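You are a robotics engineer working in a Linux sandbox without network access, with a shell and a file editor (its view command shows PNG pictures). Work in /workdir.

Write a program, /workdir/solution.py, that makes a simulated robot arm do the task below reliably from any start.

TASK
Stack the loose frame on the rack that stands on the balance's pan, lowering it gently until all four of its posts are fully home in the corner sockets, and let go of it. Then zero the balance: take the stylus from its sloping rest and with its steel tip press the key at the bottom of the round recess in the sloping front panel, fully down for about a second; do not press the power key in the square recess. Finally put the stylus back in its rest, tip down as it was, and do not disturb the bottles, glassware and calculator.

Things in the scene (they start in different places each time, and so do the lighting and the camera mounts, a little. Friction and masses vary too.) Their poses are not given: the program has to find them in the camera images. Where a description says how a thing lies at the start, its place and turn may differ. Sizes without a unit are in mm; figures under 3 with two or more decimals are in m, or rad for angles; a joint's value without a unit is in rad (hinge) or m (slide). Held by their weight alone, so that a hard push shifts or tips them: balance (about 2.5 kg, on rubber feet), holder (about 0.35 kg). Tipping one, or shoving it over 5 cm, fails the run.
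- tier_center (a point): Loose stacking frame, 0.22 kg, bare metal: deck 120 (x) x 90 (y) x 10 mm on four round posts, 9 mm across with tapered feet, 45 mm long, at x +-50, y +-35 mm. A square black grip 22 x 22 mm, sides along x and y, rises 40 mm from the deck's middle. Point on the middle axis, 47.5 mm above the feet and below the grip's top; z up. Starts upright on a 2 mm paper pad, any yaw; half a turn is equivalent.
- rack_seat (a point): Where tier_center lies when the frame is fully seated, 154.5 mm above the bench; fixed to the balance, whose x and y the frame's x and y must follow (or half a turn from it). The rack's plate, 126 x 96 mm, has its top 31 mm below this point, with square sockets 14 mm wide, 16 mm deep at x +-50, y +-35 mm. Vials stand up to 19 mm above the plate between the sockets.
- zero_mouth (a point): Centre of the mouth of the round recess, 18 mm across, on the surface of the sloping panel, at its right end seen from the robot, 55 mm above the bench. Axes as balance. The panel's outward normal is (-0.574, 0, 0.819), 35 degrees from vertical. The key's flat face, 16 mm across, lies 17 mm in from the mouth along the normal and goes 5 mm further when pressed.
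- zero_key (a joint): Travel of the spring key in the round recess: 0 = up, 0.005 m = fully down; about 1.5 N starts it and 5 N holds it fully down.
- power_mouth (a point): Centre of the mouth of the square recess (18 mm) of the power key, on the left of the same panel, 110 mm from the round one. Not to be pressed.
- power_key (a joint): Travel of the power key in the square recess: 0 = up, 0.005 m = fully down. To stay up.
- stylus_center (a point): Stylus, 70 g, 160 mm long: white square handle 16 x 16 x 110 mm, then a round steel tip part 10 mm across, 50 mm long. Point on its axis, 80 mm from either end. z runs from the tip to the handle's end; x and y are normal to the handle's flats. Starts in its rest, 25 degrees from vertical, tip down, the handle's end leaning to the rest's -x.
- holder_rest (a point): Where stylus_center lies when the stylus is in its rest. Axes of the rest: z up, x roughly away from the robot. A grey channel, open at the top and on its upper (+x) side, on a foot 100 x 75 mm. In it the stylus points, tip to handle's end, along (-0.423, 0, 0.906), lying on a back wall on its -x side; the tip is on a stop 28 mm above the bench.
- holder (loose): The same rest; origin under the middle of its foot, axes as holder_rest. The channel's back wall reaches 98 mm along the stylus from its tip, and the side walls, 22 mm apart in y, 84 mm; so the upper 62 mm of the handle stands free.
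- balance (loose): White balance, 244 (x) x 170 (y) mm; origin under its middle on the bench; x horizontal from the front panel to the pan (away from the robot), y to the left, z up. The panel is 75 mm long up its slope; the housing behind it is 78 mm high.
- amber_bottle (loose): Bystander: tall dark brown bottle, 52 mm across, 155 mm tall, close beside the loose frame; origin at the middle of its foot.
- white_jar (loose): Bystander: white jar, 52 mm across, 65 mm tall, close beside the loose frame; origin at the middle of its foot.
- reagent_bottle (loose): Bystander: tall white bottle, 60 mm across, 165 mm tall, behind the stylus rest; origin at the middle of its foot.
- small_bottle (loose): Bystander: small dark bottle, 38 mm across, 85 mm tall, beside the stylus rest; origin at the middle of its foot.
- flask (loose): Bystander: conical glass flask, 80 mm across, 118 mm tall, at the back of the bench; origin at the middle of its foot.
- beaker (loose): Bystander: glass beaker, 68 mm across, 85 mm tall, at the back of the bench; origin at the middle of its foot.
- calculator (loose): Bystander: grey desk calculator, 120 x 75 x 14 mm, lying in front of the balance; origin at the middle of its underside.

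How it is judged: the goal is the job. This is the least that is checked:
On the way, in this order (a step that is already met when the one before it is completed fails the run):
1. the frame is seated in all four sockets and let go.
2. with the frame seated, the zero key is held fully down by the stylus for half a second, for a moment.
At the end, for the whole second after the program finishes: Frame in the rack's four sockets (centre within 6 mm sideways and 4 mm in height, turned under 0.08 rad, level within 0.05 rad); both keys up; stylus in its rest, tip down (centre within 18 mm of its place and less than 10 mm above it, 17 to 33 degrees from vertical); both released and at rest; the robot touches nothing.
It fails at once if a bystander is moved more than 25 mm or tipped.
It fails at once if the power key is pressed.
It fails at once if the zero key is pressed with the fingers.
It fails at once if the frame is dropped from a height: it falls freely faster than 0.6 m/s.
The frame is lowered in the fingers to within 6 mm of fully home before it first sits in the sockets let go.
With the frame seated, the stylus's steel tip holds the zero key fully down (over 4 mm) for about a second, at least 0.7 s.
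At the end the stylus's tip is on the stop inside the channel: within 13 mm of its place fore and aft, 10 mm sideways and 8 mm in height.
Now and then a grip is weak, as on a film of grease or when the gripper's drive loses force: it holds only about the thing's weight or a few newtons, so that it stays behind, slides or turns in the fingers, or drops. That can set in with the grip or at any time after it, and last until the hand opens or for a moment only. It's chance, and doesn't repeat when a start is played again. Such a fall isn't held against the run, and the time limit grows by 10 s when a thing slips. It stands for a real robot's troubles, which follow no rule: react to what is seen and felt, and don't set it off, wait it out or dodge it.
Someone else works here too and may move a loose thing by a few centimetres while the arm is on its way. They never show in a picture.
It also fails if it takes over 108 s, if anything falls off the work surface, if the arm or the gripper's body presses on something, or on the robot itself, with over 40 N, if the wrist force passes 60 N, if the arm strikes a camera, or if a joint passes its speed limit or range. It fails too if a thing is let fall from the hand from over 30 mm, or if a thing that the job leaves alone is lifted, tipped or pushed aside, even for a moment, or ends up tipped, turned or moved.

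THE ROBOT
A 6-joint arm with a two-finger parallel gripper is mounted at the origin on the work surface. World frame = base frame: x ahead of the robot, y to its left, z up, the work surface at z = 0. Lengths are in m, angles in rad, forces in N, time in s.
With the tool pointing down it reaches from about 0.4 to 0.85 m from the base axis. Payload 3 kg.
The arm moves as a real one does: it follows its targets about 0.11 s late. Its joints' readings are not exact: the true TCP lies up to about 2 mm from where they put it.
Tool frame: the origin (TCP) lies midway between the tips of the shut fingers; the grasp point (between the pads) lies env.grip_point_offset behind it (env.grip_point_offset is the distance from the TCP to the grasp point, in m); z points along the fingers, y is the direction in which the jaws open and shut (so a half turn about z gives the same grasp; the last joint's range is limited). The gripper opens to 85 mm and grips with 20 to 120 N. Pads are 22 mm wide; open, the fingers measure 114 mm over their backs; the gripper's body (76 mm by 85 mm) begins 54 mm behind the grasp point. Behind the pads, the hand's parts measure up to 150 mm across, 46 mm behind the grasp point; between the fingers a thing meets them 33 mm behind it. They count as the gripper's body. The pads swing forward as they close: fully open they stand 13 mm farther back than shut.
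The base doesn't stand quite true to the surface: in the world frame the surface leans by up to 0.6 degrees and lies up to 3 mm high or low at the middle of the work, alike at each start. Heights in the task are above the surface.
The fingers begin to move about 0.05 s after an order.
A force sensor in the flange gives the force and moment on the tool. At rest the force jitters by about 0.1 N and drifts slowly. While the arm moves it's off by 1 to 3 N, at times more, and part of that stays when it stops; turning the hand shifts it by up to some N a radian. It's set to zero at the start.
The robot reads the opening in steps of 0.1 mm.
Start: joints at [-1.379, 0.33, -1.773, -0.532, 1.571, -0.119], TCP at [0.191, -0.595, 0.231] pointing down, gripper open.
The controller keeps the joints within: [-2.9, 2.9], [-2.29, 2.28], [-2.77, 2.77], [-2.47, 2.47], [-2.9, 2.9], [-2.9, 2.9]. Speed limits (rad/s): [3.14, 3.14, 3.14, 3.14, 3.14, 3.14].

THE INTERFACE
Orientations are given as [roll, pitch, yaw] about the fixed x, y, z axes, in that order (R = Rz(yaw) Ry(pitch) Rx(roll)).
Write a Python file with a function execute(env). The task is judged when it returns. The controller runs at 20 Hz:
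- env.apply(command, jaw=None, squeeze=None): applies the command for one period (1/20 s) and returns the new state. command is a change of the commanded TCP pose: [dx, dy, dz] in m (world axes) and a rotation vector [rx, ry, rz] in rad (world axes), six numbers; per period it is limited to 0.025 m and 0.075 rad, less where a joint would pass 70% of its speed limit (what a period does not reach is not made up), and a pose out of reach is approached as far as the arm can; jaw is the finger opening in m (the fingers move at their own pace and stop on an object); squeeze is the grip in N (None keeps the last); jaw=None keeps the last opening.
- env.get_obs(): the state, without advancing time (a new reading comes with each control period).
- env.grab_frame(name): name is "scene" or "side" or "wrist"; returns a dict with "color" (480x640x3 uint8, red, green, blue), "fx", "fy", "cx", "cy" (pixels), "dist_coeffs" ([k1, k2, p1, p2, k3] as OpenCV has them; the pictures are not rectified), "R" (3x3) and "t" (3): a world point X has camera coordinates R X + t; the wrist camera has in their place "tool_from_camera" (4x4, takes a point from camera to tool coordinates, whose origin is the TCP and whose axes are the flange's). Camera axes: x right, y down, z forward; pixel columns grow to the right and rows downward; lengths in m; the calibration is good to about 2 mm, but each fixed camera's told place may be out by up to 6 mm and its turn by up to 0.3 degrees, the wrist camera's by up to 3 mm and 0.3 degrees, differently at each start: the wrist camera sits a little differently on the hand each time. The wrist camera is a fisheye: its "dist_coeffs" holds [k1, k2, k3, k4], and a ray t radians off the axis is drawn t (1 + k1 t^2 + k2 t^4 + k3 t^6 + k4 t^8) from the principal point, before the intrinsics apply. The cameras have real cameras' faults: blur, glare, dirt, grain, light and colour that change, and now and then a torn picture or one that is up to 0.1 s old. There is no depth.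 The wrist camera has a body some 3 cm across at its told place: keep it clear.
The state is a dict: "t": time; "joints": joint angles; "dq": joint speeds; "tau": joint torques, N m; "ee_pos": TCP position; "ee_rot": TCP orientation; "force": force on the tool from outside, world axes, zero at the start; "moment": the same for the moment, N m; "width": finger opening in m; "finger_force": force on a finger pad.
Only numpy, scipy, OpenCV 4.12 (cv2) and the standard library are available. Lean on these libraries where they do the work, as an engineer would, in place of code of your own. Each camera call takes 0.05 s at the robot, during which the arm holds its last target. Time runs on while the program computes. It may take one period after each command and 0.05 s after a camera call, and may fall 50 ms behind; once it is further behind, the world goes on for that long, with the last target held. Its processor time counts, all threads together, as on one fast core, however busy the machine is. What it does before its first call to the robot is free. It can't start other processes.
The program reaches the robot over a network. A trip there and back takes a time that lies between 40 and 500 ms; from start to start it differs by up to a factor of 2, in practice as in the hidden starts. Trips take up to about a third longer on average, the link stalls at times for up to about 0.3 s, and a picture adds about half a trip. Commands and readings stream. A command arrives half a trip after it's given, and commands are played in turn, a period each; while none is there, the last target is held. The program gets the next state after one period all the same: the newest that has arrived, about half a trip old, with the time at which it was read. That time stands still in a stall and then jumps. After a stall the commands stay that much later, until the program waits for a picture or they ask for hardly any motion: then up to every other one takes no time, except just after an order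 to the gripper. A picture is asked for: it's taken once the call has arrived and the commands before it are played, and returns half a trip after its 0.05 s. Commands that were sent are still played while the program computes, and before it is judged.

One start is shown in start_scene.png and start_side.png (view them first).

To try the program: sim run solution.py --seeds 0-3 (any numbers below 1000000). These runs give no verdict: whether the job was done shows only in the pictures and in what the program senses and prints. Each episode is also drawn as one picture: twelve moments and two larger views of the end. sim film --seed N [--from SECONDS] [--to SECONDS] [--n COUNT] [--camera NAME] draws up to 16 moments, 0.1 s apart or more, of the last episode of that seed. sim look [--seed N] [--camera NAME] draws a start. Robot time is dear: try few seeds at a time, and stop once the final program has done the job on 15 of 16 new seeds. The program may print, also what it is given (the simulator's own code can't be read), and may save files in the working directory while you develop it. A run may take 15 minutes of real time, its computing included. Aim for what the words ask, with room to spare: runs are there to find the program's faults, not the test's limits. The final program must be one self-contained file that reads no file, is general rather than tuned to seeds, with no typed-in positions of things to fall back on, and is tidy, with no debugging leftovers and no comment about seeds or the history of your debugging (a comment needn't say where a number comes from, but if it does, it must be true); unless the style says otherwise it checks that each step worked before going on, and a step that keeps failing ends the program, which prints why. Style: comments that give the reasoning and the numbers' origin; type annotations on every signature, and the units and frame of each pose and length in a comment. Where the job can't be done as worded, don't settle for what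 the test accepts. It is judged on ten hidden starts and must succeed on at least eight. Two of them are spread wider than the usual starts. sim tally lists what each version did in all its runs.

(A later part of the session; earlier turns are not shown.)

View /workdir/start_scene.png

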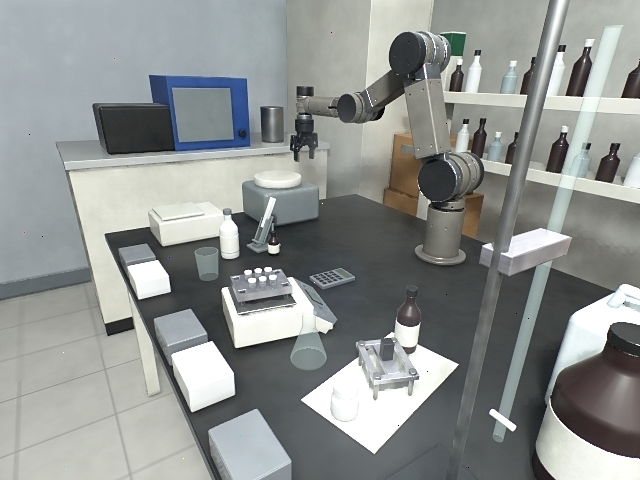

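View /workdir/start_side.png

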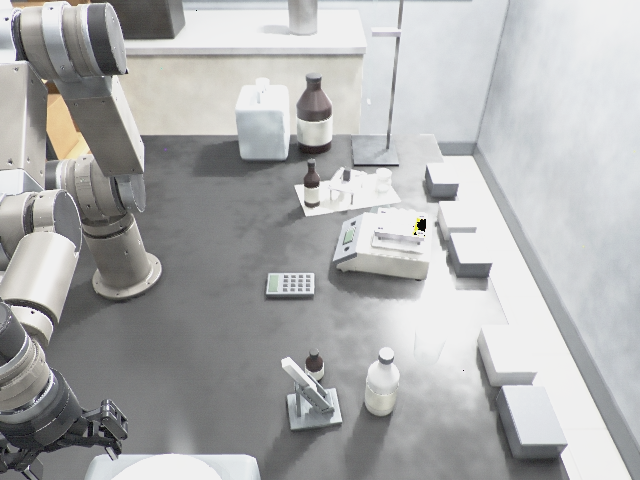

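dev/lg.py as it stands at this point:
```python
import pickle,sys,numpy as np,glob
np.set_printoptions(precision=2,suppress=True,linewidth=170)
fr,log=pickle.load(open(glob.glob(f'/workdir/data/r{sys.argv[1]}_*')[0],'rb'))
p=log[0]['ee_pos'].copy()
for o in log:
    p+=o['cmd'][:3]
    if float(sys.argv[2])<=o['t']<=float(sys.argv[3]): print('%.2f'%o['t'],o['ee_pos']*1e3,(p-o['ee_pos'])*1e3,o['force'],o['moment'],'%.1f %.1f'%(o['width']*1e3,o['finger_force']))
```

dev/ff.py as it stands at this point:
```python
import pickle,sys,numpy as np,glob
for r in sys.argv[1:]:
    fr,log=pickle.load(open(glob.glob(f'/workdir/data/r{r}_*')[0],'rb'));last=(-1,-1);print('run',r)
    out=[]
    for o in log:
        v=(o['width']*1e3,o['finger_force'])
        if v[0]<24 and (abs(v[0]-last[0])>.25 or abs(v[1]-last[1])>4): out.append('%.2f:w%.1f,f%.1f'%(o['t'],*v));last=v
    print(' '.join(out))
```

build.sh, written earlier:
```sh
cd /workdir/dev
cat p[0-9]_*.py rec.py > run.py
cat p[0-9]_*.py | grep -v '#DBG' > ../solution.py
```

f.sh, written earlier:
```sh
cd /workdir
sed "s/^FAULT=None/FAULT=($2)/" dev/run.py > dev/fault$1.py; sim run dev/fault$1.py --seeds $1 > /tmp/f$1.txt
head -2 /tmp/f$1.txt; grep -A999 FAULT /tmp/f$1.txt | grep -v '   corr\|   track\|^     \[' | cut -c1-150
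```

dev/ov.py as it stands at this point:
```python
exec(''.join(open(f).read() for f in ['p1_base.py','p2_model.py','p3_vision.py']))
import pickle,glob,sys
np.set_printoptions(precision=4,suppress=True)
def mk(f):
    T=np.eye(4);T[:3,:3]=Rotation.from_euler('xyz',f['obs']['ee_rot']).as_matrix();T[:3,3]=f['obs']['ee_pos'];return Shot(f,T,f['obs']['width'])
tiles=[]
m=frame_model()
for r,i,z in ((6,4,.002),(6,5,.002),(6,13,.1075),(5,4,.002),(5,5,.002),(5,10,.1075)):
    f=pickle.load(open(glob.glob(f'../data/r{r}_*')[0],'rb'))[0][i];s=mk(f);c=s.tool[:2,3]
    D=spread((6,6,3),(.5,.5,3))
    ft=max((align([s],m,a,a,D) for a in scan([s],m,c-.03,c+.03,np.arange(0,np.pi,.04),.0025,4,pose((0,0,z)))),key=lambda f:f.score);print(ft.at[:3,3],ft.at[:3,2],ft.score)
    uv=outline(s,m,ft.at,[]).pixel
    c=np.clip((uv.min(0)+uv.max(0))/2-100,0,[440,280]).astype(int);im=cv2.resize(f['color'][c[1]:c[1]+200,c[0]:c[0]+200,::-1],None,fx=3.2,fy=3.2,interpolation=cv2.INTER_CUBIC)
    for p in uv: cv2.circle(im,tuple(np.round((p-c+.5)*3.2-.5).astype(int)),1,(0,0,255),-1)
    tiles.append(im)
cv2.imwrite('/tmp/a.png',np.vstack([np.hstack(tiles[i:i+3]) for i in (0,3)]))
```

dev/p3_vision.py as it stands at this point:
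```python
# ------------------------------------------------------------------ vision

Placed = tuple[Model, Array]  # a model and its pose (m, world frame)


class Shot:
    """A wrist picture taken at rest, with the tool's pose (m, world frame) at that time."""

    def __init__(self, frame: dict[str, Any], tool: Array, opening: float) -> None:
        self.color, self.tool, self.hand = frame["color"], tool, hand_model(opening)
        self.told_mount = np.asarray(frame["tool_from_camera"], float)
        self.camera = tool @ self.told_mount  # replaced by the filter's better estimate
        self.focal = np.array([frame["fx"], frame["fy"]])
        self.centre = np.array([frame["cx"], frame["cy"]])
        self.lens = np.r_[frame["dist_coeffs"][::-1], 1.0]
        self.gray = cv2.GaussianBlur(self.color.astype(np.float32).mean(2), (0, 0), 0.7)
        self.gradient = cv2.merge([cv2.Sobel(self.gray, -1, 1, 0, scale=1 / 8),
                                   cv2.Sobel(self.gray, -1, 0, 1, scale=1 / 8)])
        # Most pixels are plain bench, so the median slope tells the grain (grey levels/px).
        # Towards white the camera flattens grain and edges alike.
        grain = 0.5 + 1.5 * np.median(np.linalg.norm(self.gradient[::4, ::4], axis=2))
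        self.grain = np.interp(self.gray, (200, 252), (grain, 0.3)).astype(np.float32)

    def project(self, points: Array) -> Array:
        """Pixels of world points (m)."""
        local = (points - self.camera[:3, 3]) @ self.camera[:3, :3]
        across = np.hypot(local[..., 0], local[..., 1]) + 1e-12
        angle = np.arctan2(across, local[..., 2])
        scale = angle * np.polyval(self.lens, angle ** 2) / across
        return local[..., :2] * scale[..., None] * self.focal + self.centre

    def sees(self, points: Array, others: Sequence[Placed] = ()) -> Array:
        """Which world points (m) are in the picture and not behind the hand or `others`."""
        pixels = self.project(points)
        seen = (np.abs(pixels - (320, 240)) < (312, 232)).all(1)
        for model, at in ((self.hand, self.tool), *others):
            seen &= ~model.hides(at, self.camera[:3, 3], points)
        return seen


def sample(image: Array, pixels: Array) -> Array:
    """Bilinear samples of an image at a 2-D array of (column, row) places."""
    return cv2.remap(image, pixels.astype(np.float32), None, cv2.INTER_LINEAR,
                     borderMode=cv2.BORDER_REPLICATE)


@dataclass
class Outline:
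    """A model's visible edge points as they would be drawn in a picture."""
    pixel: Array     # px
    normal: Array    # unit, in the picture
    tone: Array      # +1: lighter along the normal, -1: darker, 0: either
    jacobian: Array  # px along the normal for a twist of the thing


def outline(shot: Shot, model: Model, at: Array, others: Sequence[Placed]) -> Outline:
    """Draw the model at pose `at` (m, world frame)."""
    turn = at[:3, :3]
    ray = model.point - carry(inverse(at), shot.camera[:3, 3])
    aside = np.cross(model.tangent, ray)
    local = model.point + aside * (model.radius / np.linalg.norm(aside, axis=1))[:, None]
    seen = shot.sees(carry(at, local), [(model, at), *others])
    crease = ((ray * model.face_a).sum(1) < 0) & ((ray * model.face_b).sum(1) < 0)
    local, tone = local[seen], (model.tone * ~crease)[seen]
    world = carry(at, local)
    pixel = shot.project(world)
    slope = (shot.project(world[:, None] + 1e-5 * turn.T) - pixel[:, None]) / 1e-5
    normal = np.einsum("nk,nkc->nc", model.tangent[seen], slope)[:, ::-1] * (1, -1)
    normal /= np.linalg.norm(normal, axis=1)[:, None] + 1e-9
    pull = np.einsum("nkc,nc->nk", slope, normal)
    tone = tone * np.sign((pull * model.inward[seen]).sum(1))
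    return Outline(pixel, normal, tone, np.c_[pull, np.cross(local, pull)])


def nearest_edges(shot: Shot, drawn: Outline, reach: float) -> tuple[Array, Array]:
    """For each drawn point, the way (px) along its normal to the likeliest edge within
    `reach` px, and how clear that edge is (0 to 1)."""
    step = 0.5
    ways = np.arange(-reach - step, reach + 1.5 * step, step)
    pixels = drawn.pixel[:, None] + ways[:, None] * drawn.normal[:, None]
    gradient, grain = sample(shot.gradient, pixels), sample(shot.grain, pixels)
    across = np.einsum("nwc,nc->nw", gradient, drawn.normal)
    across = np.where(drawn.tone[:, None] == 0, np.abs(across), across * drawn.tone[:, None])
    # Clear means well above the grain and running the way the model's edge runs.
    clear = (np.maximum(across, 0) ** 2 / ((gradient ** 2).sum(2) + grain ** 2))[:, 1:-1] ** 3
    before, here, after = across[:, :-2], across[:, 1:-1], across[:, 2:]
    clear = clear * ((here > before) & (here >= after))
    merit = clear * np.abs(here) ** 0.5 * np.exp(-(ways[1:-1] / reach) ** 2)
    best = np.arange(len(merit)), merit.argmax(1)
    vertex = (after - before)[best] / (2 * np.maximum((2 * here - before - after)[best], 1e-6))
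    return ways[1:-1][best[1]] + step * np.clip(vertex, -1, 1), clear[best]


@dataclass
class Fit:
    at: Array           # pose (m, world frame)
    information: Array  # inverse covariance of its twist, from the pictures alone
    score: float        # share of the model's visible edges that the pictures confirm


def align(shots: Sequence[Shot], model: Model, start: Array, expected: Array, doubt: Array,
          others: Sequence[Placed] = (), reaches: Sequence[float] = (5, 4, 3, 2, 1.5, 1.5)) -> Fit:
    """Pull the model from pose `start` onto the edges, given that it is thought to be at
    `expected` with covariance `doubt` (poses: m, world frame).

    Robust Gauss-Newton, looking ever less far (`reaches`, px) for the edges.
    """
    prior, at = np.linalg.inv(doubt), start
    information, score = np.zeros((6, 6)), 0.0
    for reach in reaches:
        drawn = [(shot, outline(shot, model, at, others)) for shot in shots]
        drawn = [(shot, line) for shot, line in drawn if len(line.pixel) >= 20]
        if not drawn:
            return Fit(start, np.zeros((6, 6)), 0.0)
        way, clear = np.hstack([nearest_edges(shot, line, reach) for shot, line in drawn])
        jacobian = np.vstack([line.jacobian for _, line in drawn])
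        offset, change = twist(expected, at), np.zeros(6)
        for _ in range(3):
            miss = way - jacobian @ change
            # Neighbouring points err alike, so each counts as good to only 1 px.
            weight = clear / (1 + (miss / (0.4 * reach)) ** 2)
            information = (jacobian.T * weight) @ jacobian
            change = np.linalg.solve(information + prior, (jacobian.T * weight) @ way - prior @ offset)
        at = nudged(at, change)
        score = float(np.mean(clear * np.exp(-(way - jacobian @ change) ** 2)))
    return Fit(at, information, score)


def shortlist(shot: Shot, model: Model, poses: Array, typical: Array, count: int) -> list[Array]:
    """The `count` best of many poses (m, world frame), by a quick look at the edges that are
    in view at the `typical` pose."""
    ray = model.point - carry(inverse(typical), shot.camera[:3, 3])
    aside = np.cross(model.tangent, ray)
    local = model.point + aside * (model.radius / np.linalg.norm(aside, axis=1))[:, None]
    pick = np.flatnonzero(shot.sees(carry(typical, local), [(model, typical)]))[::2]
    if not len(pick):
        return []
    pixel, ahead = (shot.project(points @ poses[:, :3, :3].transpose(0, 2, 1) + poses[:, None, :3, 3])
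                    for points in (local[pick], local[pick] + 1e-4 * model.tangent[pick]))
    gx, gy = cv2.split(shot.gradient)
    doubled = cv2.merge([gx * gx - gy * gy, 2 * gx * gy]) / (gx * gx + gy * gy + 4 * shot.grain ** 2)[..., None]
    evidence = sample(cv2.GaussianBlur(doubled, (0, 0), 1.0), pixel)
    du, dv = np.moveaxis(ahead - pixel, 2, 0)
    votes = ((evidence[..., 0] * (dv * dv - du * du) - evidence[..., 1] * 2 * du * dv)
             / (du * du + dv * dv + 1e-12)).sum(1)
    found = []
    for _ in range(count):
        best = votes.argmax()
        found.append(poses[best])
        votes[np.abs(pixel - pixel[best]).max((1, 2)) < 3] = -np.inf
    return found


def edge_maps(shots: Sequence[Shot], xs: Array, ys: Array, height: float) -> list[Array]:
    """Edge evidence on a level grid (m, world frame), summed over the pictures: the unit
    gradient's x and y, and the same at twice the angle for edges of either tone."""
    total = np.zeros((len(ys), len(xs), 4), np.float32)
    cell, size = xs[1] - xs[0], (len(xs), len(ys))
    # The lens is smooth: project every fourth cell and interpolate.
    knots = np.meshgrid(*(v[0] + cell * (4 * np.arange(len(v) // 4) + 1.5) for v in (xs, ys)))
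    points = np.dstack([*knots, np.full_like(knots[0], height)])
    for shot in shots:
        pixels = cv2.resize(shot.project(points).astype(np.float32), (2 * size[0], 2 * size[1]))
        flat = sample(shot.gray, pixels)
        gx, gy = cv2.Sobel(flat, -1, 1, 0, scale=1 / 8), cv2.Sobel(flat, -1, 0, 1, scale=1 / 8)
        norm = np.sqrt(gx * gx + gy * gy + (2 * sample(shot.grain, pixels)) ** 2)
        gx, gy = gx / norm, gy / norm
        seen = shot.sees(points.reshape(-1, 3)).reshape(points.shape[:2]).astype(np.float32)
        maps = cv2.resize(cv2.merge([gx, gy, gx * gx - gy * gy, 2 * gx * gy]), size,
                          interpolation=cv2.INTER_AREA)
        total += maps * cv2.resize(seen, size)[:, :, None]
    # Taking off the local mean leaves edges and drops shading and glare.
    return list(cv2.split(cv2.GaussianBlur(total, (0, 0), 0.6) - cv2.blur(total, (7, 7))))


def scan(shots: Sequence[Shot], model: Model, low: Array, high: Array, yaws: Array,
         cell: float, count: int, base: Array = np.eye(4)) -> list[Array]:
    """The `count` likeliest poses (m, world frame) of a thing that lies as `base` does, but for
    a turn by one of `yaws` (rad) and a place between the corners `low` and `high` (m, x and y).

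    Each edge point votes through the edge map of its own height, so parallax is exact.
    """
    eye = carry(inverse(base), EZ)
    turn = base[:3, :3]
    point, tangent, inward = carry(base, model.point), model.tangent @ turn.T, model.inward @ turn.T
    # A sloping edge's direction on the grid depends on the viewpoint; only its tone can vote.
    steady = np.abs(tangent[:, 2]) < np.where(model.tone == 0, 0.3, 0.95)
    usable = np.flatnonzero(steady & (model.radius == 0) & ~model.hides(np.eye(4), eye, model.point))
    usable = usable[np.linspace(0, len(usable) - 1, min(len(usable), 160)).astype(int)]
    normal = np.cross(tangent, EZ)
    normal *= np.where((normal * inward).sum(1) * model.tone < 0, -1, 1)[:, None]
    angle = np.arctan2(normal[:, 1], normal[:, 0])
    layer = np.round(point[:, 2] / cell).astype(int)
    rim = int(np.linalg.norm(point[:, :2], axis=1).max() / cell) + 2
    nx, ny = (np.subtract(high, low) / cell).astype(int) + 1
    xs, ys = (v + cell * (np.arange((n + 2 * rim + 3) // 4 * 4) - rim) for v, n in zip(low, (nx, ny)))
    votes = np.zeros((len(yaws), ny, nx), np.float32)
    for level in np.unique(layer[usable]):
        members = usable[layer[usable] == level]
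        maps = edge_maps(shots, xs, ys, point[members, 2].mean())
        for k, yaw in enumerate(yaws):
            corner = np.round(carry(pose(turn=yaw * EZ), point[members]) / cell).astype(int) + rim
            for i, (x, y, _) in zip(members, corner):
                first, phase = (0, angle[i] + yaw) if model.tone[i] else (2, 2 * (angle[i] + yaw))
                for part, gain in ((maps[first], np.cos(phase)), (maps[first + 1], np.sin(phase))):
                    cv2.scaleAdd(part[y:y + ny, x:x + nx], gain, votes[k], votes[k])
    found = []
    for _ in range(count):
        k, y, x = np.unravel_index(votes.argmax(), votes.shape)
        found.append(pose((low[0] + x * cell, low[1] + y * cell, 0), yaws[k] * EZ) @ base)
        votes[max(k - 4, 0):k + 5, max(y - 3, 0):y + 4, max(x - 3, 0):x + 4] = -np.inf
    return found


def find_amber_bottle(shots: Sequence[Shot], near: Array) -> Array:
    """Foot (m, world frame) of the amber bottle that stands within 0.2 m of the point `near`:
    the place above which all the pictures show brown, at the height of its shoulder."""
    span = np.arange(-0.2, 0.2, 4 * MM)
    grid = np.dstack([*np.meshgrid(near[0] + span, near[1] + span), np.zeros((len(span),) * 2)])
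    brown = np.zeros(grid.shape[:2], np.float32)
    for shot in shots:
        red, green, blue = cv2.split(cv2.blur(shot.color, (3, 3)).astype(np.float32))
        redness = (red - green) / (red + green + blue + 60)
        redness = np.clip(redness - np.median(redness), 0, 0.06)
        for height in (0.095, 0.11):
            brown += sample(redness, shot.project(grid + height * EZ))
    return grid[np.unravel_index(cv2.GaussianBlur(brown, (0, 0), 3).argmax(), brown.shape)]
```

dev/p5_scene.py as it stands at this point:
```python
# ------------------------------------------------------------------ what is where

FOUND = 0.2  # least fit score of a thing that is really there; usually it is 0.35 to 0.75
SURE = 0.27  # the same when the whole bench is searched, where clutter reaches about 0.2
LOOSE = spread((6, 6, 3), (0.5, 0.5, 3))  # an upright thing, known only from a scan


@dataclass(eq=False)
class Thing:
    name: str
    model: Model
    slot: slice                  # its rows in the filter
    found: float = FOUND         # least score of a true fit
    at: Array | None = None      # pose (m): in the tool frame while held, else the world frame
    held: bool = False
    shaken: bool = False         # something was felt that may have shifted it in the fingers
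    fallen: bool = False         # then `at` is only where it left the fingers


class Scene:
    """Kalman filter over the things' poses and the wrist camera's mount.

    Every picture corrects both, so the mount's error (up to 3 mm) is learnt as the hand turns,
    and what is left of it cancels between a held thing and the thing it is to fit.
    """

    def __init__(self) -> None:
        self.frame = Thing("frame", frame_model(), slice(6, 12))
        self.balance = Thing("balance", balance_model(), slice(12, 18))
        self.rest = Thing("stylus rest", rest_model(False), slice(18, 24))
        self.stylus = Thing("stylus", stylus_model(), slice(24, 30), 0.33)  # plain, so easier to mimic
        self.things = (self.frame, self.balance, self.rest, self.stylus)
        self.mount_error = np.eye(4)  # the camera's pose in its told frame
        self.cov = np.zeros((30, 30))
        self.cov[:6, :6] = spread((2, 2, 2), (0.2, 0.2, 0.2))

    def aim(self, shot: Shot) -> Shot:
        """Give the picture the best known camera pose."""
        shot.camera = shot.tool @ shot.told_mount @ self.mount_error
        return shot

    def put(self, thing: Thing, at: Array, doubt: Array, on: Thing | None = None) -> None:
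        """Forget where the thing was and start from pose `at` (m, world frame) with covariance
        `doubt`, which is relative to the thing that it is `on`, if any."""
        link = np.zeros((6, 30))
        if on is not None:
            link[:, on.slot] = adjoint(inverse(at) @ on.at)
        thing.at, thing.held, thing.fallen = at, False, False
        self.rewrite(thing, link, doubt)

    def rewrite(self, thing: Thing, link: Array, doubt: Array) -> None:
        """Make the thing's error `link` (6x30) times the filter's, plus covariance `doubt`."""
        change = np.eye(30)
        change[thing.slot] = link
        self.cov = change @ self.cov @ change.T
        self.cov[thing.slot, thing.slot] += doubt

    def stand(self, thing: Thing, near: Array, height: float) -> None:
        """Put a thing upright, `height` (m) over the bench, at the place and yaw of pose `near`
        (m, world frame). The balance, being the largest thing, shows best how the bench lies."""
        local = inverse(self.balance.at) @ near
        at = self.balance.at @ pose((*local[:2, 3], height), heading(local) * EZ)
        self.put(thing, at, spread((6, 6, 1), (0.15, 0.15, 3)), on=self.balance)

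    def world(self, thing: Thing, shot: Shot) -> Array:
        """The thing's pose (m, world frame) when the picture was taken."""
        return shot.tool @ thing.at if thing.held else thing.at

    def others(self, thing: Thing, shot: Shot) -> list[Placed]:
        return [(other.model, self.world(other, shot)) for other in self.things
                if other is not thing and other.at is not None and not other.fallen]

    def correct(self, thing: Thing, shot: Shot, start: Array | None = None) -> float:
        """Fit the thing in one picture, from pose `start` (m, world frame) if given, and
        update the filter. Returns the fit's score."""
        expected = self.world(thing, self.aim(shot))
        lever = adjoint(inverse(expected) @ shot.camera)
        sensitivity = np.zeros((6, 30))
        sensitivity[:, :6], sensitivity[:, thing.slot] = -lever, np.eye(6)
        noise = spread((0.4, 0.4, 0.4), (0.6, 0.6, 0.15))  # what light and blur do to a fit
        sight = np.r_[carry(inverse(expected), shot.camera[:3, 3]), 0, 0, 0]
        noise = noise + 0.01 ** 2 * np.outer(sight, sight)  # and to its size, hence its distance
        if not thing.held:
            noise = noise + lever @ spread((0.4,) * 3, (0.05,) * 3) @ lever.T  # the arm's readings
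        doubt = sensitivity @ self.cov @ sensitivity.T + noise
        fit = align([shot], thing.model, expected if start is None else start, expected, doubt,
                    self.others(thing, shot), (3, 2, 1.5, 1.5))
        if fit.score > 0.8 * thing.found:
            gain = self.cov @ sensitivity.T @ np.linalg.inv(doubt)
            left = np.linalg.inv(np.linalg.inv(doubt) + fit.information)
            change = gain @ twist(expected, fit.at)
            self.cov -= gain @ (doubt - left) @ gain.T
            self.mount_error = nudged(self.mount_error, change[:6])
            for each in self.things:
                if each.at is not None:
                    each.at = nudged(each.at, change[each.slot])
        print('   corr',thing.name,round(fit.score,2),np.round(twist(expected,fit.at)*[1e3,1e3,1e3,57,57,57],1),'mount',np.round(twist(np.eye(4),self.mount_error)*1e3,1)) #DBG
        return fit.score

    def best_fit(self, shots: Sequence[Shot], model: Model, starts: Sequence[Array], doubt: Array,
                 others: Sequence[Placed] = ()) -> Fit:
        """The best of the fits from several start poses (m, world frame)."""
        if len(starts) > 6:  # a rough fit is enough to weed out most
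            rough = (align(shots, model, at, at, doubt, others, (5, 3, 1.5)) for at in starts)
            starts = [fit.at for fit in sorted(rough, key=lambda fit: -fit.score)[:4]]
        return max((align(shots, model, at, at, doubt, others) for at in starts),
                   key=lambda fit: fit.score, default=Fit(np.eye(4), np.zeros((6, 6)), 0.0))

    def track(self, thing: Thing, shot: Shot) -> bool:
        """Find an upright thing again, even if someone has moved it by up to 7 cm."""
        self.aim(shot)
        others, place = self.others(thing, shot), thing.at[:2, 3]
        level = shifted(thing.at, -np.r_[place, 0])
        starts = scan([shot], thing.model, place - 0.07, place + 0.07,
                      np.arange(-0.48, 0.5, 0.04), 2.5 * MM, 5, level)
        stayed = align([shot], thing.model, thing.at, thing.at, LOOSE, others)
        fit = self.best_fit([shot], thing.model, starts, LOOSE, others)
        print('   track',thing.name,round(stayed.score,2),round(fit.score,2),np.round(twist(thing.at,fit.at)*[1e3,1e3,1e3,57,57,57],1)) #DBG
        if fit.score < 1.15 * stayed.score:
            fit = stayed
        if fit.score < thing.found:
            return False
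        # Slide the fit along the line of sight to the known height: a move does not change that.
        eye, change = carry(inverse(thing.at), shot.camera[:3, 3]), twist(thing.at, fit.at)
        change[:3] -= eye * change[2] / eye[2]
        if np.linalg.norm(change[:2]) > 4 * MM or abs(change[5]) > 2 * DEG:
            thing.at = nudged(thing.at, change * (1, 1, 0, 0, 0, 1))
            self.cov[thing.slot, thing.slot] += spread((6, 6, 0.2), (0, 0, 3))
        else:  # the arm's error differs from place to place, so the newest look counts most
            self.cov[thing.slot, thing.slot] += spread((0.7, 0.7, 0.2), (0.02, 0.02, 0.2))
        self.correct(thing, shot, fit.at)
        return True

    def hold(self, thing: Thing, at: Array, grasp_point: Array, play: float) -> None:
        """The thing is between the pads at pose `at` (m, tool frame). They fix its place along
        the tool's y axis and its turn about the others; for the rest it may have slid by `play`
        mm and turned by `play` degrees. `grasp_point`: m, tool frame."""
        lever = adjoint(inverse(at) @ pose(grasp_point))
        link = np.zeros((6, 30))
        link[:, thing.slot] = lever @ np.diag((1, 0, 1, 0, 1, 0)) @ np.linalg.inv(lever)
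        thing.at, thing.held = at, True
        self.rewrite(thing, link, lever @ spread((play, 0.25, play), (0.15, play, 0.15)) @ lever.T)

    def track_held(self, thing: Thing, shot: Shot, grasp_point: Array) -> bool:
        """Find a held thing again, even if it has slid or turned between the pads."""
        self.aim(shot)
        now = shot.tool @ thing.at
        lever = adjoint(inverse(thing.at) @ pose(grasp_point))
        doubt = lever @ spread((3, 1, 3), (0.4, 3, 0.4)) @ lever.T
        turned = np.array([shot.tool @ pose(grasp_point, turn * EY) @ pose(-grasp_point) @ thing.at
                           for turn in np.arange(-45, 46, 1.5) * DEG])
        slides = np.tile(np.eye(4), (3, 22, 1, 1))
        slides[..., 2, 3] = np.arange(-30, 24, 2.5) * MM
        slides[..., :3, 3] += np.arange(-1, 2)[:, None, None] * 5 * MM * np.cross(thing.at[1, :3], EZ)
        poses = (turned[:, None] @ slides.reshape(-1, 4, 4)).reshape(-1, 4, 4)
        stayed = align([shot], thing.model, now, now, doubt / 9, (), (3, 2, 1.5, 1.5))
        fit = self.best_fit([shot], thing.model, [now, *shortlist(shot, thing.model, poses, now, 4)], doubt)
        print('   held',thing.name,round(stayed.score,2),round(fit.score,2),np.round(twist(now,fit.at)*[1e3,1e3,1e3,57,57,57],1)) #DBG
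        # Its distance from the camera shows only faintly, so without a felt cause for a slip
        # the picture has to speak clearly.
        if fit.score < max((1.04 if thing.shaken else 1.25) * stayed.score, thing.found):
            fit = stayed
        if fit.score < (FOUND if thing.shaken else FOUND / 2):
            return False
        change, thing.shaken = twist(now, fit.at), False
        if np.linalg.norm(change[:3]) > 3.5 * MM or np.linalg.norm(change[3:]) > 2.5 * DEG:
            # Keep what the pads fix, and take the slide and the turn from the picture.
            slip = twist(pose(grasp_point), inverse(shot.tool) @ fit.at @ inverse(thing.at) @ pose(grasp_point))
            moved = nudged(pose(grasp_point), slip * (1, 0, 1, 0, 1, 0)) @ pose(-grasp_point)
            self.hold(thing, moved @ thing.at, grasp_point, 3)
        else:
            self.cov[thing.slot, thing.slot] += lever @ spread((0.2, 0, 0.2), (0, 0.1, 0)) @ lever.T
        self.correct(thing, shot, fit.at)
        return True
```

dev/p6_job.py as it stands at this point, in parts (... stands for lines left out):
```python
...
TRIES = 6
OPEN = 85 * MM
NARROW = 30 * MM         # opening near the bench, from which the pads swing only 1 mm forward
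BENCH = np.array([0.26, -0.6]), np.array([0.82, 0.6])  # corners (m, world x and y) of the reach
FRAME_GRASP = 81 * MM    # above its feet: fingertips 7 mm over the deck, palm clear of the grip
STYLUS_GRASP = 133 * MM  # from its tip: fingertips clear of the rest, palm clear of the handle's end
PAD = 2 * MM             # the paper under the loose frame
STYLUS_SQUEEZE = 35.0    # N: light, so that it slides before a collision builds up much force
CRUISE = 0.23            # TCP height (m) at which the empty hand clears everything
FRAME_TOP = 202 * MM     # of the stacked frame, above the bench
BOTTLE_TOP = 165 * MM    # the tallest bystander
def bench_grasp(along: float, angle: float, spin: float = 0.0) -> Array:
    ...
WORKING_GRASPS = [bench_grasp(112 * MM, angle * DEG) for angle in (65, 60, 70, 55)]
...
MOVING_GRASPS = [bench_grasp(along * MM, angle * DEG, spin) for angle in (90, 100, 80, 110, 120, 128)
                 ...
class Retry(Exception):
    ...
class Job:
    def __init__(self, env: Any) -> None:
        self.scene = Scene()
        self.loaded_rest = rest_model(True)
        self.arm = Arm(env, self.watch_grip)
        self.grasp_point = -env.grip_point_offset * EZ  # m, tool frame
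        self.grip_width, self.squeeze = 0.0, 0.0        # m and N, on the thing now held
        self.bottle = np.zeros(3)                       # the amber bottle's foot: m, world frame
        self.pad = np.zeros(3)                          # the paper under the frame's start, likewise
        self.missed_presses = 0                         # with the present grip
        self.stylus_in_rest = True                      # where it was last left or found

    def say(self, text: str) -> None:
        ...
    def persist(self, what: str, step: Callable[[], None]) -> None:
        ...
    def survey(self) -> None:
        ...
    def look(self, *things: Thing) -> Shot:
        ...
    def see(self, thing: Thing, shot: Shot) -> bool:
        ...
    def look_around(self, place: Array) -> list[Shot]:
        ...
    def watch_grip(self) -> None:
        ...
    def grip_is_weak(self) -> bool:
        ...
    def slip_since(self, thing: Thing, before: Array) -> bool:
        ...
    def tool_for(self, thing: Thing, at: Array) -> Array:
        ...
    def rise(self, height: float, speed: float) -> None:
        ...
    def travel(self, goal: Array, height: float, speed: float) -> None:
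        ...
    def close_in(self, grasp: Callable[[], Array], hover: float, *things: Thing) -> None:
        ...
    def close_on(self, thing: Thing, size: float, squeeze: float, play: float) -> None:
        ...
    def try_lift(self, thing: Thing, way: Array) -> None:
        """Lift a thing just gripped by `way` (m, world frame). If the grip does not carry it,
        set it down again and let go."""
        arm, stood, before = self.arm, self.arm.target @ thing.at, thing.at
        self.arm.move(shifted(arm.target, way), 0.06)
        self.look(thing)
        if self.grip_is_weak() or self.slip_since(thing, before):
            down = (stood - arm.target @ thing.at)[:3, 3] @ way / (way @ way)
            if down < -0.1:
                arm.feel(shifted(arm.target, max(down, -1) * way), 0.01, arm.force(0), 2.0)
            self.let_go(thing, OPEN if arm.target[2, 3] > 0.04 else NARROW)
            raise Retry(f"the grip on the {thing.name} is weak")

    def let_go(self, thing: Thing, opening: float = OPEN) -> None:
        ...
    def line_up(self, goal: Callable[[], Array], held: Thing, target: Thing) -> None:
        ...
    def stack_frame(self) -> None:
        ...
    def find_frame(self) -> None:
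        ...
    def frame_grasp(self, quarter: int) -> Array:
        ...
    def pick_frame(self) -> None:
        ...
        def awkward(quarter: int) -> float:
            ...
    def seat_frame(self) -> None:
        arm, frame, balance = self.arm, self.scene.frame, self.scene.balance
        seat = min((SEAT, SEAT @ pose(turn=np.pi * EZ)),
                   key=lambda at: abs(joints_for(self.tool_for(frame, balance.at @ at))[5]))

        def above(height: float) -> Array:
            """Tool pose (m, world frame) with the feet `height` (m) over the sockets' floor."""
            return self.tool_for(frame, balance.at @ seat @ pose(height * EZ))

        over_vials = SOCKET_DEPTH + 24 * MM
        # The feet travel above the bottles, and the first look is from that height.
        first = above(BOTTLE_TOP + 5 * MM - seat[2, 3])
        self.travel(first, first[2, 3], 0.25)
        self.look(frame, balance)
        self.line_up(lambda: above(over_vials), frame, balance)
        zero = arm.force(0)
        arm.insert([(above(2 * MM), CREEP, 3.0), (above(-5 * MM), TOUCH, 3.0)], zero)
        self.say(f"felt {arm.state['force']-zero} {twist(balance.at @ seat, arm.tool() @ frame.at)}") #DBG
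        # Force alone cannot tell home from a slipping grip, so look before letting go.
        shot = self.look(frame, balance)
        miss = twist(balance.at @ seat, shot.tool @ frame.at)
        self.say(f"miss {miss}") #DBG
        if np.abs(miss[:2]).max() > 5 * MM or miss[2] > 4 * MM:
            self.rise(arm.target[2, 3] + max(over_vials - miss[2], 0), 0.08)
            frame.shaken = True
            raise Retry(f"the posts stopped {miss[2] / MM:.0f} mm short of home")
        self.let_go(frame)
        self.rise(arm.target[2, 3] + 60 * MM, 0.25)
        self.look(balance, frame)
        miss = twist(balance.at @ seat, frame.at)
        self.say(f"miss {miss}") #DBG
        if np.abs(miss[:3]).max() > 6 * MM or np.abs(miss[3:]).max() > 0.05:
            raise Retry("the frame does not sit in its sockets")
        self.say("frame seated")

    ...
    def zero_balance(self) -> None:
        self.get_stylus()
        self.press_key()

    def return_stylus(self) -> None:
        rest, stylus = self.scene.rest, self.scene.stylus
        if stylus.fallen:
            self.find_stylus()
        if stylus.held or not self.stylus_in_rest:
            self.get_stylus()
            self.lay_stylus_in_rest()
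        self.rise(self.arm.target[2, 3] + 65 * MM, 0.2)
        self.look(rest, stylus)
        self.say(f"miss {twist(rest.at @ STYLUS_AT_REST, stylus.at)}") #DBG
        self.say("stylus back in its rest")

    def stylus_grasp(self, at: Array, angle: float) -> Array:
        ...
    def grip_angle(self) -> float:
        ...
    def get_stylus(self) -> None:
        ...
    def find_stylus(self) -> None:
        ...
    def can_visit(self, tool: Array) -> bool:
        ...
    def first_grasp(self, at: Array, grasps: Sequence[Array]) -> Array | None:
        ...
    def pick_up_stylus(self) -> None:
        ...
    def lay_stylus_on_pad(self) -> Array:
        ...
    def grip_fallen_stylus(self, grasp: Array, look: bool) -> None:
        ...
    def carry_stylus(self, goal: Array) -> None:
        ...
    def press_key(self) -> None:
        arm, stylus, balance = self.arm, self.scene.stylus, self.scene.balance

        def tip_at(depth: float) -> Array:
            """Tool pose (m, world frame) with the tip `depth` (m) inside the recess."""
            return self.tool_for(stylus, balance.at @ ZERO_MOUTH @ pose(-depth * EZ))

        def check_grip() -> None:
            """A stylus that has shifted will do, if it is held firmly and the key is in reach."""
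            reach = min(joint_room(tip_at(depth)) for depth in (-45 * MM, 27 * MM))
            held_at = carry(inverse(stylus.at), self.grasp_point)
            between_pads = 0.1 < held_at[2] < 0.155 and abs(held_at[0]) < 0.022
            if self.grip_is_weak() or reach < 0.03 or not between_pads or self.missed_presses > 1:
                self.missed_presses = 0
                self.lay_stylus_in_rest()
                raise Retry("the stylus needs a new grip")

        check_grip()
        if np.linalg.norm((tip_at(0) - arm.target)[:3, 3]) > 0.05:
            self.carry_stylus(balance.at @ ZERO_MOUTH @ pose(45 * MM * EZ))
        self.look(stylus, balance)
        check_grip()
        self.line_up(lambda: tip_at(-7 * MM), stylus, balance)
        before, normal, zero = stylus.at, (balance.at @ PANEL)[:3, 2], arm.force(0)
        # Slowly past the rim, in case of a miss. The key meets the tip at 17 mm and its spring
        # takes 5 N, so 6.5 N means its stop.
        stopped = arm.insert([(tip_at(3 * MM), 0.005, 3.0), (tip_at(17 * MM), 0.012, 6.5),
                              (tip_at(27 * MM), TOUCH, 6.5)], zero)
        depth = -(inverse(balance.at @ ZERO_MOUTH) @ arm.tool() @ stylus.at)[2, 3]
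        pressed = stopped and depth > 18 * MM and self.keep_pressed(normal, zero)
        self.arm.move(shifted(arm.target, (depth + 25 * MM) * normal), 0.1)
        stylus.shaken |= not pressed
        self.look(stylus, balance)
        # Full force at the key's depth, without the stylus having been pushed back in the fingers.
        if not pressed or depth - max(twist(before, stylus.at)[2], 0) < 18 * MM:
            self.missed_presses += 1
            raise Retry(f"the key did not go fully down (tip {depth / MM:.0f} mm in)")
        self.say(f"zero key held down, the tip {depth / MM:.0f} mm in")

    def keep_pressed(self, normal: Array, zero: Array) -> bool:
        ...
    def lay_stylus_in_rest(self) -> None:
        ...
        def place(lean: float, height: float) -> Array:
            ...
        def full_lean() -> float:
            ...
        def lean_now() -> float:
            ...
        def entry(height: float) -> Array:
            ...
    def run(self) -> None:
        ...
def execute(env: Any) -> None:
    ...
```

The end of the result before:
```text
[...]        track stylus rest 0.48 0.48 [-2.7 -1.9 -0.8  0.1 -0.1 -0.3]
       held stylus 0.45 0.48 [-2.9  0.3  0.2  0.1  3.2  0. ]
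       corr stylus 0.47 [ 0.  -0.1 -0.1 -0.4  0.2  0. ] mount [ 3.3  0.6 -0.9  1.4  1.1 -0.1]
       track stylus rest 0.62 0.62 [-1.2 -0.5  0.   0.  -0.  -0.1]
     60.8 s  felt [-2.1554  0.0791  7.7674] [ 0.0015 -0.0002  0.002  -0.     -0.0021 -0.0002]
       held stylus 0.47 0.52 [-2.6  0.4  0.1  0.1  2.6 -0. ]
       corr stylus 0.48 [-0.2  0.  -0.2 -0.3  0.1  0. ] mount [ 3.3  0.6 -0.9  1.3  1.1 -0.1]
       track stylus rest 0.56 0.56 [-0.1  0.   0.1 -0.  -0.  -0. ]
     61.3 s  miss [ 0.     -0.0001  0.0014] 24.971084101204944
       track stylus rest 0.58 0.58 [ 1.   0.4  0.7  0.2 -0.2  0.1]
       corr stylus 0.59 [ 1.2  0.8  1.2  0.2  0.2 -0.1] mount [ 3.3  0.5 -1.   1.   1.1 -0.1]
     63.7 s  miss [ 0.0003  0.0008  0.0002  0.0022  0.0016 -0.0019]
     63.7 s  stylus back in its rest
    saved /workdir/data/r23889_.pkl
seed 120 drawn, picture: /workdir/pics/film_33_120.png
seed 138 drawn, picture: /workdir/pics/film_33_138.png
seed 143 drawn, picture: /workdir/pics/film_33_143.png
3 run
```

```bash
cd /workdir/dev; python3 - <<'E'
s=open('p3_vision.py').read()
s=s.replace("def edge_maps(shots: Sequence[Shot], xs: Array, ys: Array, height: float) -> list[Array]:","def edge_maps(shots: Sequence[Shot], xs: Array, ys: Array, height: float,\n              others: Sequence[Placed]) -> list[Array]:")
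s=s.replace("shot.sees(points.reshape(-1, 3))","shot.sees(points.reshape(-1, 3), others)")
s=s.replace("cell: float, count: int, base: Array = np.eye(4)) -> list[Array]:","cell: float, count: int, base: Array = np.eye(4), others: Sequence[Placed] = ()) -> list[Array]:").replace("point[members, 2].mean())","point[members, 2].mean(), others)")
open('p3_vision.py','w').write(s)
s=open('p5_scene.py').read()
s=s.replace('''        starts = scan([shot], thing.model, place - 0.07, place + 0.07,
                      np.arange(-0.48, 0.5, 0.04), 2.5 * MM, 5, level)''','''        carried = [(other.model, self.world(other, shot)) for other in self.things if other.held]
        starts = scan([shot], thing.model, place - 0.07, place + 0.07,
                      np.arange(-0.48, 0.5, 0.04), 2.5 * MM, 12, level, carried)''')
s=s.replace("thing.at, thing.held = at, True\n","thing.at, thing.held, thing.shaken = at, True, False\n")
open('p5_scene.py','w').write(s)
s=open('p6_job.py').read()
s=s.replace('''            self.let_go(thing, OPEN if arm.target[2, 3] > 0.04 else NARROW)
''','''            self.let_go(thing, OPEN if arm.target[2, 3] > 0.04 else NARROW)
            thing.at = stood
''')
s=s.replace("miss[2] > 4 * MM","miss[2] > 5 * MM")
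s=s.replace('''        self.get_stylus()
        self.press_key()''','''        if not self.zeroed:
            self.get_stylus()
            self.press_key()''')
a=s.index("        pressed = stopped and");b=s.index("        self.say(f\"zero key held")
s=s[:a]+'''        self.zeroed = bool(stopped and depth > 18 * MM and self.keep_pressed(normal, zero))
        stylus.shaken |= not self.zeroed
        arm.move(shifted(arm.target, (depth + 25 * MM) * normal), 0.1)
        self.look(stylus, balance)
        depth -= max(twist(before, stylus.at)[2], 0)  # the stylus may have been pushed back instead
        if not self.zeroed or depth < 17 * MM:
            self.zeroed = False
            self.missed_presses += 1 + self.slip_since(stylus, before)
            raise Retry(f"the key did not go fully down (tip {depth / MM:.0f} mm in)")
'''+s[b:]
s=s.replace("        self.missed_presses = 0      ","        self.zeroed = False\n        self.missed_presses = 0      ")
s=s.replace("# with the present grip","# with this grip; one that slips counts twice")
open('p6_job.py','w').write(s)
E
sh build.sh; cd ..; sh dev/f.sh 11 2,13.3,0.022,6 > /tmp/1 & sh dev/f.sh 8 2,7,0.022,6 > /tmp/2 &  sh dev/f.sh 9 2,4,0.01593,290 > /tmp/3; wait; cat /tmp/1 /tmp/2 /tmp/3
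```

```text
seed 11: ran (113.63 s, 6.87 s of it while the program computed)
  peaks (forces smoothed over 0.04 s; joint_speed as a share of its limit): {'wrist_N': 40.82, 'joint_speed': 0.55}
    FAULT at 52.2667
     52.9 s  zero the balance: the stylus slipped out of the fingers
     56.5 s  refound [ 0.3807 -0.1447  0.0044] [-0.9843  0.1765 -0.0055] 0.5339497588702394
     65.8 s  grip 0.015042 36.7599056661129
     82.3 s  grip 0.014903999999999999 38.36624801158905
       held stylus 0.46 0.59 [ 3.3 -0.4 -3.2 -0.3 -4.3 -0.2]
       held stylus 0.18 0.68 [-17.2  -0.2   4.2  -0.7   7.8  -0.1]
       held stylus 0.5 0.58 [ 1.2 -0.1  0.7 -0.5  0.4 -0.1]
       stop [-4.2493  0.125   6.6795] [-0.0025  0.0001  0.0041]
     98.6 s  push [ 7.9  8.9  9.7 10.5 11.2 11.5 12.  11.6 11.9 11.9 11.9 11.9 11.9 11.5]
       held stylus 0.49 0.58 [ 2.8 -0.5  0.9 -0.6 -0.1 -0.1]
    100.1 s  zero key held down, the tip 22 mm in
       held stylus 0.55 0.69 [ 2.8 -0.8  1.9 -0.3  2.   0.3]
    saved /workdir/data/r28650_.pkl
       held stylus 0.71 0.75 [-1.2  0.  -0.9 -0.4 -1.4 -0. ]
    109.2 s  felt [-3.8714  0.3965 12.0302] [ 0.0013 -0.0007  0.0026 -0.0011 -0.0012  0.0011]
       held stylus 0.58 0.62 [-4.2  0.6 -0.9  0.   1.3  0. ]
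    109.7 s  miss [ 0.0001 -0.      0.0012] 24.99849485406533
    112.1 s  miss [ 0.     -0.0003  0.0005 -0.0022 -0.0051 -0.0117]
    112.1 s  stylus back in its rest
    saved /workdir/data/r28650_.pkl
seed 11 drawn, picture: /workdir/pics/film_34_11.png
1 run
seed 8: ran (103.57 s, 6.76 s of it while the program computed)
  peaks (forces smoothed over 0.04 s; joint_speed as a share of its limit): {'wrist_N': 52.37, 'joint_speed': 0.52}
    FAULT at 41.4833
       held stylus 0.42 0.56 [-4.1  0.1 -5.  -0.2  1.4  0.1]
     42.9 s  zero the balance: the stylus slipped out of the fingers
     47.2 s  refound [ 0.3929 -0.0839  0.0069] [-0.9887  0.149  -0.0138] 0.5390604429375424
     56.7 s  grip 0.015179999999999999 37.34434649348259
     72.3 s  grip 0.015042 38.34923050599173
       held stylus 0.46 0.5 [ 3.3 -0.1 -1.5 -0.2 -4.3 -0. ]
       held stylus 0.6 0.67 [ 1.8 -0.5  0.4 -0.7 -1.7  0.2]
       held stylus 0.52 0.61 [ 0.3 -0.1 -0.  -0.7 -1.3  0.1]
       stop [-4.859  -0.4953  6.9   ] [-0.0026 -0.0006  0.0042]
     88.1 s  push [ 8.5  9.3  9.3 10.6 10.4 10.4 10.7 10.2 10.3 10.5 10.1 10.4 10.6 10.3]
       held stylus 0.55 0.65 [ 0.5 -0.1 -0.1 -0.7 -1.4  0.1]
     89.7 s  zero key held down, the tip 22 mm in
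       held stylus 0.62 0.67 [ 2.4 -0.4  1.1 -0.1  1.7  0.1]
       held stylus 0.67 0.71 [ 1.4 -0.3  0.7 -0.2  0.6  0. ]
     99.2 s  felt [-0.5153  1.1364  3.433 ] [ 0.0004 -0.0002  0.0008  0.0008 -0.0015 -0.0007]
       held stylus 0.62 0.67 [-0.  -0.1  0.2 -0.4  0.1  0.1]
     99.7 s  miss [-0.     -0.0001 -0.0001] 25.055780342439544
    102.0 s  miss [ 0.      0.      0.0003 -0.0008 -0.0045 -0.0029]
    102.0 s  stylus back in its rest
    saved /workdir/data/r28651_.pkl
seed 8 drawn, picture: /workdir/pics/film_35_8.png
1 run
seed 9: ran (79.53 s, 6.47 s of it while the program computed)
  peaks (forces smoothed over 0.04 s; joint_speed as a share of its limit): {'wrist_N': 9.78, 'joint_speed': 0.5}
    FAULT at 37.3833
       held stylus 0.63 0.66 [ 0.5 -0.   0.3 -0.3  0.1 -0. ]
       held stylus 0.54 0.57 [-0.5  0.1  0.3 -0.2  0.8  0.2]
       held stylus 0.68 0.72 [ 0.  -0.1 -0.  -0.4 -0.1  0.1]
     47.4 s  felt [-1.0729  0.643   4.3578] [ 0.0006 -0.0008  0.0009 -0.0012 -0.0015 -0.0006]
       held stylus 0.61 0.66 [-2.1 -0.   0.1 -0.2  2.3  0.1]
     47.9 s  miss [-0.0003  0.      0.0007] 24.935837879520662
     48.9 s  zero the balance: the stylus needs a new grip
     50.8 s  grip 0.015456 39.88927245140076
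       held stylus 0.65 0.73 [ 4.4  0.   0.6 -0.3 -3.8  0.1]
       held stylus 0.65 0.66 [ 0.1  0.3  0.1 -0.1  0.3  0. ]
       held stylus 0.6 0.61 [-0.2  0.1  0.  -0.2  0.2  0. ]
       stop [-3.8952 -0.6783  5.1448] [-0.0027 -0.0007  0.0047]
     65.3 s  push [ 6.5  7.9  9.   9.7 10.2 10.4 10.7 10.2 10.4 10.5 10.5 10.5 10.1 10.2 10.7]
       held stylus 0.58 0.59 [-0.3  0.1  0.1 -0.1  0.8  0. ]
     66.8 s  zero key held down, the tip 22 mm in
       held stylus 0.58 0.59 [-0.3  0.2  0.  -0.2  0.1  0.2]
       held stylus 0.74 0.77 [ 0.1  0.  -0.2 -0.3 -0.4  0.1]
     75.3 s  felt [-1.1301  0.8254  4.7997] [ 0.0008  0.0001  0.0007  0.0006 -0.0016  0.0011]
       held stylus 0.64 0.67 [ 0.3 -0.2 -0.2 -0.4 -0.5  0.2]
     75.8 s  miss [-0.0004  0.0001 -0.0003] 25.03164365294421
     78.0 s  miss [ 0.0002  0.0005 -0.0001  0.0055 -0.0045 -0.0105]
     78.0 s  stylus back in its rest
    saved /workdir/data/r28652_.pkl
seed 9 drawn, picture: /workdir/pics/film_36_9.png
1 run
```

```bash
cd /workdir; python3 - <<'E'
import pickle,numpy as np
for r in (28650,28651):
    log=pickle.load(open(f'data/r{r}_.pkl','rb'))[1]
    print(r,[(round(o['t'],2),round(o['force'][2]),round(o['ee_pos'][2]*1e3,1),round(o['width']*1e3)) for o in log if o['force'][2]>14])
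E
python3 dev/lg.py 28651 55.2 57 | cut -c1-100; python3 dev/ff.py 28650
```

```text
28650 [(65.26, 19, np.float64(-1.4), 30), (65.3, 26, np.float64(-1.5), 30), (65.33, 30, np.float64(-1.5), 30), (65.39, 36, np.float64(-1.6), 30), (65.45, 36, np.float64(-1.6), 30), (65.51, 36, np.float64(-1.6), 30), (65.55, 27, np.float64(-1.5), 30), (65.59, 17, np.float64(-1.3), 30), (65.66, 25, np.float64(-0.9), 21), (65.7, 37, np.float64(-0.7), 15), (65.76, 21, np.float64(-0.6), 15), (65.8, 20, np.float64(-0.6), 15), (65.85, 20, np.float64(-0.6), 15), (65.9, 21, np.float64(-0.6), 15), (65.95, 20, np.float64(-0.6), 15), (65.99, 20, np.float64(-0.6), 15), (66.03, 20, np.float64(-0.6), 15), (66.11, 23, np.float64(-0.6), 15), (72.8, 19, np.float64(5.7), 15), (72.86, 27, np.float64(5.7), 15), (72.9, 26, np.float64(5.7), 15), (72.93, 26, np.float64(5.7), 15)]
28651 [(56.19, 16, np.float64(-0.9), 30), (56.25, 22, np.float64(-1.0), 30), (56.3, 38, np.float64(-0.9), 27), (56.33, 47, np.float64(-0.8), 22), (56.38, 44, np.float64(-0.6), 16), (56.38, 44, np.float64(-0.6), 16), (56.38, 44, np.float64(-0.6), 16), (56.38, 44, np.float64(-0.6), 16), (56.6, 49, np.float64(-0.5), 15), (56.64, 49, np.float64(-0.5), 15), (56.68, 49, np.float64(-0.5), 15), (56.74, 49, np.float64(-0.5), 15), (56.8, 48, np.float64(-0.5), 15), (56.85, 49, np.float64(-0.5), 15), (56.9, 49, np.float64(-0.5), 15), (56.95, 49, np.float64(-0.5), 15), (57.0, 49, np.float64(-0.5), 15), (57.05, 49, np.float64(-0.5), 15), (57.09, 47, np.float64(-0.5), 15), (63.2, 26, np.float64(5.8), 15), (63.23, 30, np.float64(5.8), 15), (63.27, 33, np.float64(5.8), 15), (63.34, 17, np.float64(5.8), 16)]
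55.25 [318.36 -72.56   2.3 ] [ 0.38  0.14 -1.44] [ 9.33  0.02 -1.31] [-0.05 -0.21 -0.12] 29.9 0.0
55.29 [318.39 -72.57   2.15] [ 0.34  0.15 -1.48] [ 9.28 -0.03 -1.17] [-0.06 -0.21 -0.1 ] 29.9 0.0
55.35 [318.43 -72.59   1.95] [ 0.3   0.17 -1.44] [ 9.1  -0.06 -1.33] [-0.05 -0.21 -0.12] 29.9 0.0
55.40 [318.47 -72.6    1.78] [ 0.27  0.18 -1.45] [ 8.98 -0.36 -1.53] [-0.06 -0.21 -0.11] 29.9 0.0
55.45 [318.49 -72.61   1.61] [ 0.24  0.19 -1.47] [ 8.79 -0.35 -1.35] [-0.04 -0.21 -0.11] 29.9 0.0
55.50 [318.52 -72.62   1.44] [ 0.21  0.2  -1.48] [ 9.11  0.13 -1.23] [-0.04 -0.2  -0.11] 29.9 0.0
55.54 [318.55 -72.63   1.3 ] [ 0.19  0.21 -1.52] [ 8.86 -0.27 -1.77] [-0.05 -0.21 -0.11] 29.9 0.0
55.60 [318.58 -72.65   1.1 ] [ 0.16  0.23 -1.52] [ 8.8  -0.61 -1.31] [-0.05 -0.21 -0.1 ] 29.9 0.0
55.65 [318.61 -72.66   0.93] [ 0.13  0.24 -1.52] [ 8.47 -0.39 -1.86] [-0.06 -0.22 -0.1 ] 29.9 0.0
55.69 [318.63 -72.67   0.79] [ 0.1   0.25 -1.58] [ 8.97 -0.55 -1.3 ] [-0.06 -0.21 -0.11] 29.9 0.0
55.72 [318.64 -72.67   0.7 ] [ 0.09  0.26 -1.67] [ 9.   -0.37 -1.83] [-0.05 -0.22 -0.1 ] 29.9 0.0
55.80 [318.69 -72.69   0.41] [ 0.04  0.27 -1.58] [ 9.25  0.08 -1.67] [-0.05 -0.21 -0.12] 29.9 0.0
55.85 [318.72 -72.7    0.23] [ 0.02  0.28 -1.6 ] [ 8.83  0.17 -1.02] [-0.05 -0.21 -0.11] 29.9 0.0
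55.90 [318.74 -72.72   0.05] [-0.01  0.3  -1.59] [ 8.98 -0.04 -1.29] [-0.05 -0.2  -0.12] 29.9 0.0
55.93 [318.76 -72.72  -0.07] [-0.03  0.3  -1.64] [ 9.1  -0.34 -1.38] [-0.05 -0.21 -0.11] 29.9 0.0
56.00 [318.8  -72.74  -0.31] [-0.06  0.32 -1.54] [ 8.91  0.07 -0.97] [-0.02 -0.14 -0.11] 29.9 0.3
56.04 [318.84 -72.75  -0.45] [-0.1   0.33 -1.4 ] [8.47 0.12 1.77] [ 0.12  0.14 -0.12] 29.9 1.5
56.09 [318.9  -72.77  -0.6 ] [-0.16  0.35 -1.25] [6.48 0.63 5.27] [ 0.35  0.63 -0.09] 29.9 3.4
56.15 [318.95 -72.8   -0.76] [-0.22  0.38 -1.08] [ 4.01  1.83 11.21] [ 0.69  1.44 -0.12] 29.9 6.2
56.19 [318.99 -72.81  -0.86] [-0.25  0.39 -0.98] [ 1.76  3.   15.79] [ 0.96  2.17 -0.15] 29.9 8.8
56.25 [318.95 -72.79  -0.95] [-0.21  0.37 -0.89] [ 3.1   2.63 21.51] [ 0.92  2.26 -0.14] 29.9 11.6
56.30 [319.26 -72.18  -0.92] [-0.52 -0.23 -0.92] [ 1.24 19.29 38.41] [ 3.92  3.47 -0.9 ] 26.8 19.6
56.33 [319.79 -71.8   -0.79] [-1.06 -0.62 -1.06] [ 2.63 12.04 47.48] [ 2.87  3.67 -0.72] 22.2 24.4
56.38 [320.22 -72.    -0.56] [-1.48 -0.42 -1.29] [ 6.01  5.7  43.83] [ 1.91  2.73 -0.5 ] 16.0 22.5
56.38 [320.22 -72.    -0.56] [-1.48 -0.42 -1.29] [ 6.01  5.7  43.83] [ 1.91  2.73 -0.5 ] 16.0 22.5
56.38 [320.22 -72.    -0.56] [-1.48 -0.42 -1.29] [ 6.01  5.7  43.83] [ 1.91  2.73 -0.5 ] 16.0 22.5
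56.38 [320.22 -72.    -0.56] [-1.48 -0.42 -1.29] [ 6.01  5.7  43.83] [ 1.91  2.73 -0.5 ] 16.0 22.5
56.60 [320.3  -72.01  -0.51] [-1.57 -0.41 -1.33] [ 3.26 12.06 49.02] [ 2.92  3.67 -0.75] 15.2 37.3
56.64 [320.3  -72.    -0.51] [-1.57 -0.41 -1.33] [ 3.14 12.43 48.87] [ 2.91  3.67 -0.76] 15.2 37.3
56.68 [320.3  -72.    -0.51] [-1.56 -0.42 -1.33] [ 3.07 12.18 48.97] [ 2.91  3.67 -0.76] 15.2 37.3
56.74 [320.3  -72.    -0.51] [-1.57 -0.41 -1.33] [ 3.08 12.39 48.78] [ 2.93  3.67 -0.75] 15.2 37.3
56.80 [320.3  -72.01  -0.51] [-1.57 -0.41 -1.13] [ 3.33 12.34 48.42] [ 2.91  3.67 -0.77] 15.2 37.3
56.85 [320.3  -72.01  -0.51] [-1.57 -0.41 -0.15] [ 3.25 12.48 48.91] [ 2.92  3.67 -0.75] 15.2 37.3
56.90 [320.3  -72.    -0.51] [-1.56 -0.41  2.34] [ 3.28 12.08 49.01] [ 2.91  3.67 -0.75] 15.2 37.3
56.95 [320.3  -72.01  -0.51] [-1.57 -0.41  7.  ] [ 3.22 12.31 48.79] [ 2.92  3.68 -0.75] 15.2 37.3
57.00 [320.3  -72.01  -0.51] [-1.57 -0.41 14.25] [ 3.36 12.08 48.75] [ 2.91  3.66 -0.76] 15.2 37.3
run 28650
12.24:w21.3,f53.4 12.55:w21.8,f15.0 12.94:w21.8,f10.5 14.82:w23.2,f0.0 17.24:w21.4,f46.5 17.28:w21.4,f52.3 40.12:w18.4,f0.0 40.19:w15.5,f39.9 52.52:w16.8,f0.0 52.58:w21.8,f0.0 52.81:w21.4,f0.0 52.88:w12.4,f0.0 52.90:w8.7,f0.0 52.94:w2.5,f0.0 53.02:w0.0,f0.0 53.22:w1.4,f0.0 53.27:w9.7,f0.0 53.31:w14.6,f0.0 53.37:w23.3,f0.0 65.66:w20.7,f12.5 65.70:w15.0,f38.1 73.00:w23.5,f0.7 82.11:w22.9,f0.0 82.15:w16.7,f0.1 82.21:w14.9,f38.4 83.78:w15.5,f18.1 83.84:w14.8,f40.3 110.16:w20.7,f0.0
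```

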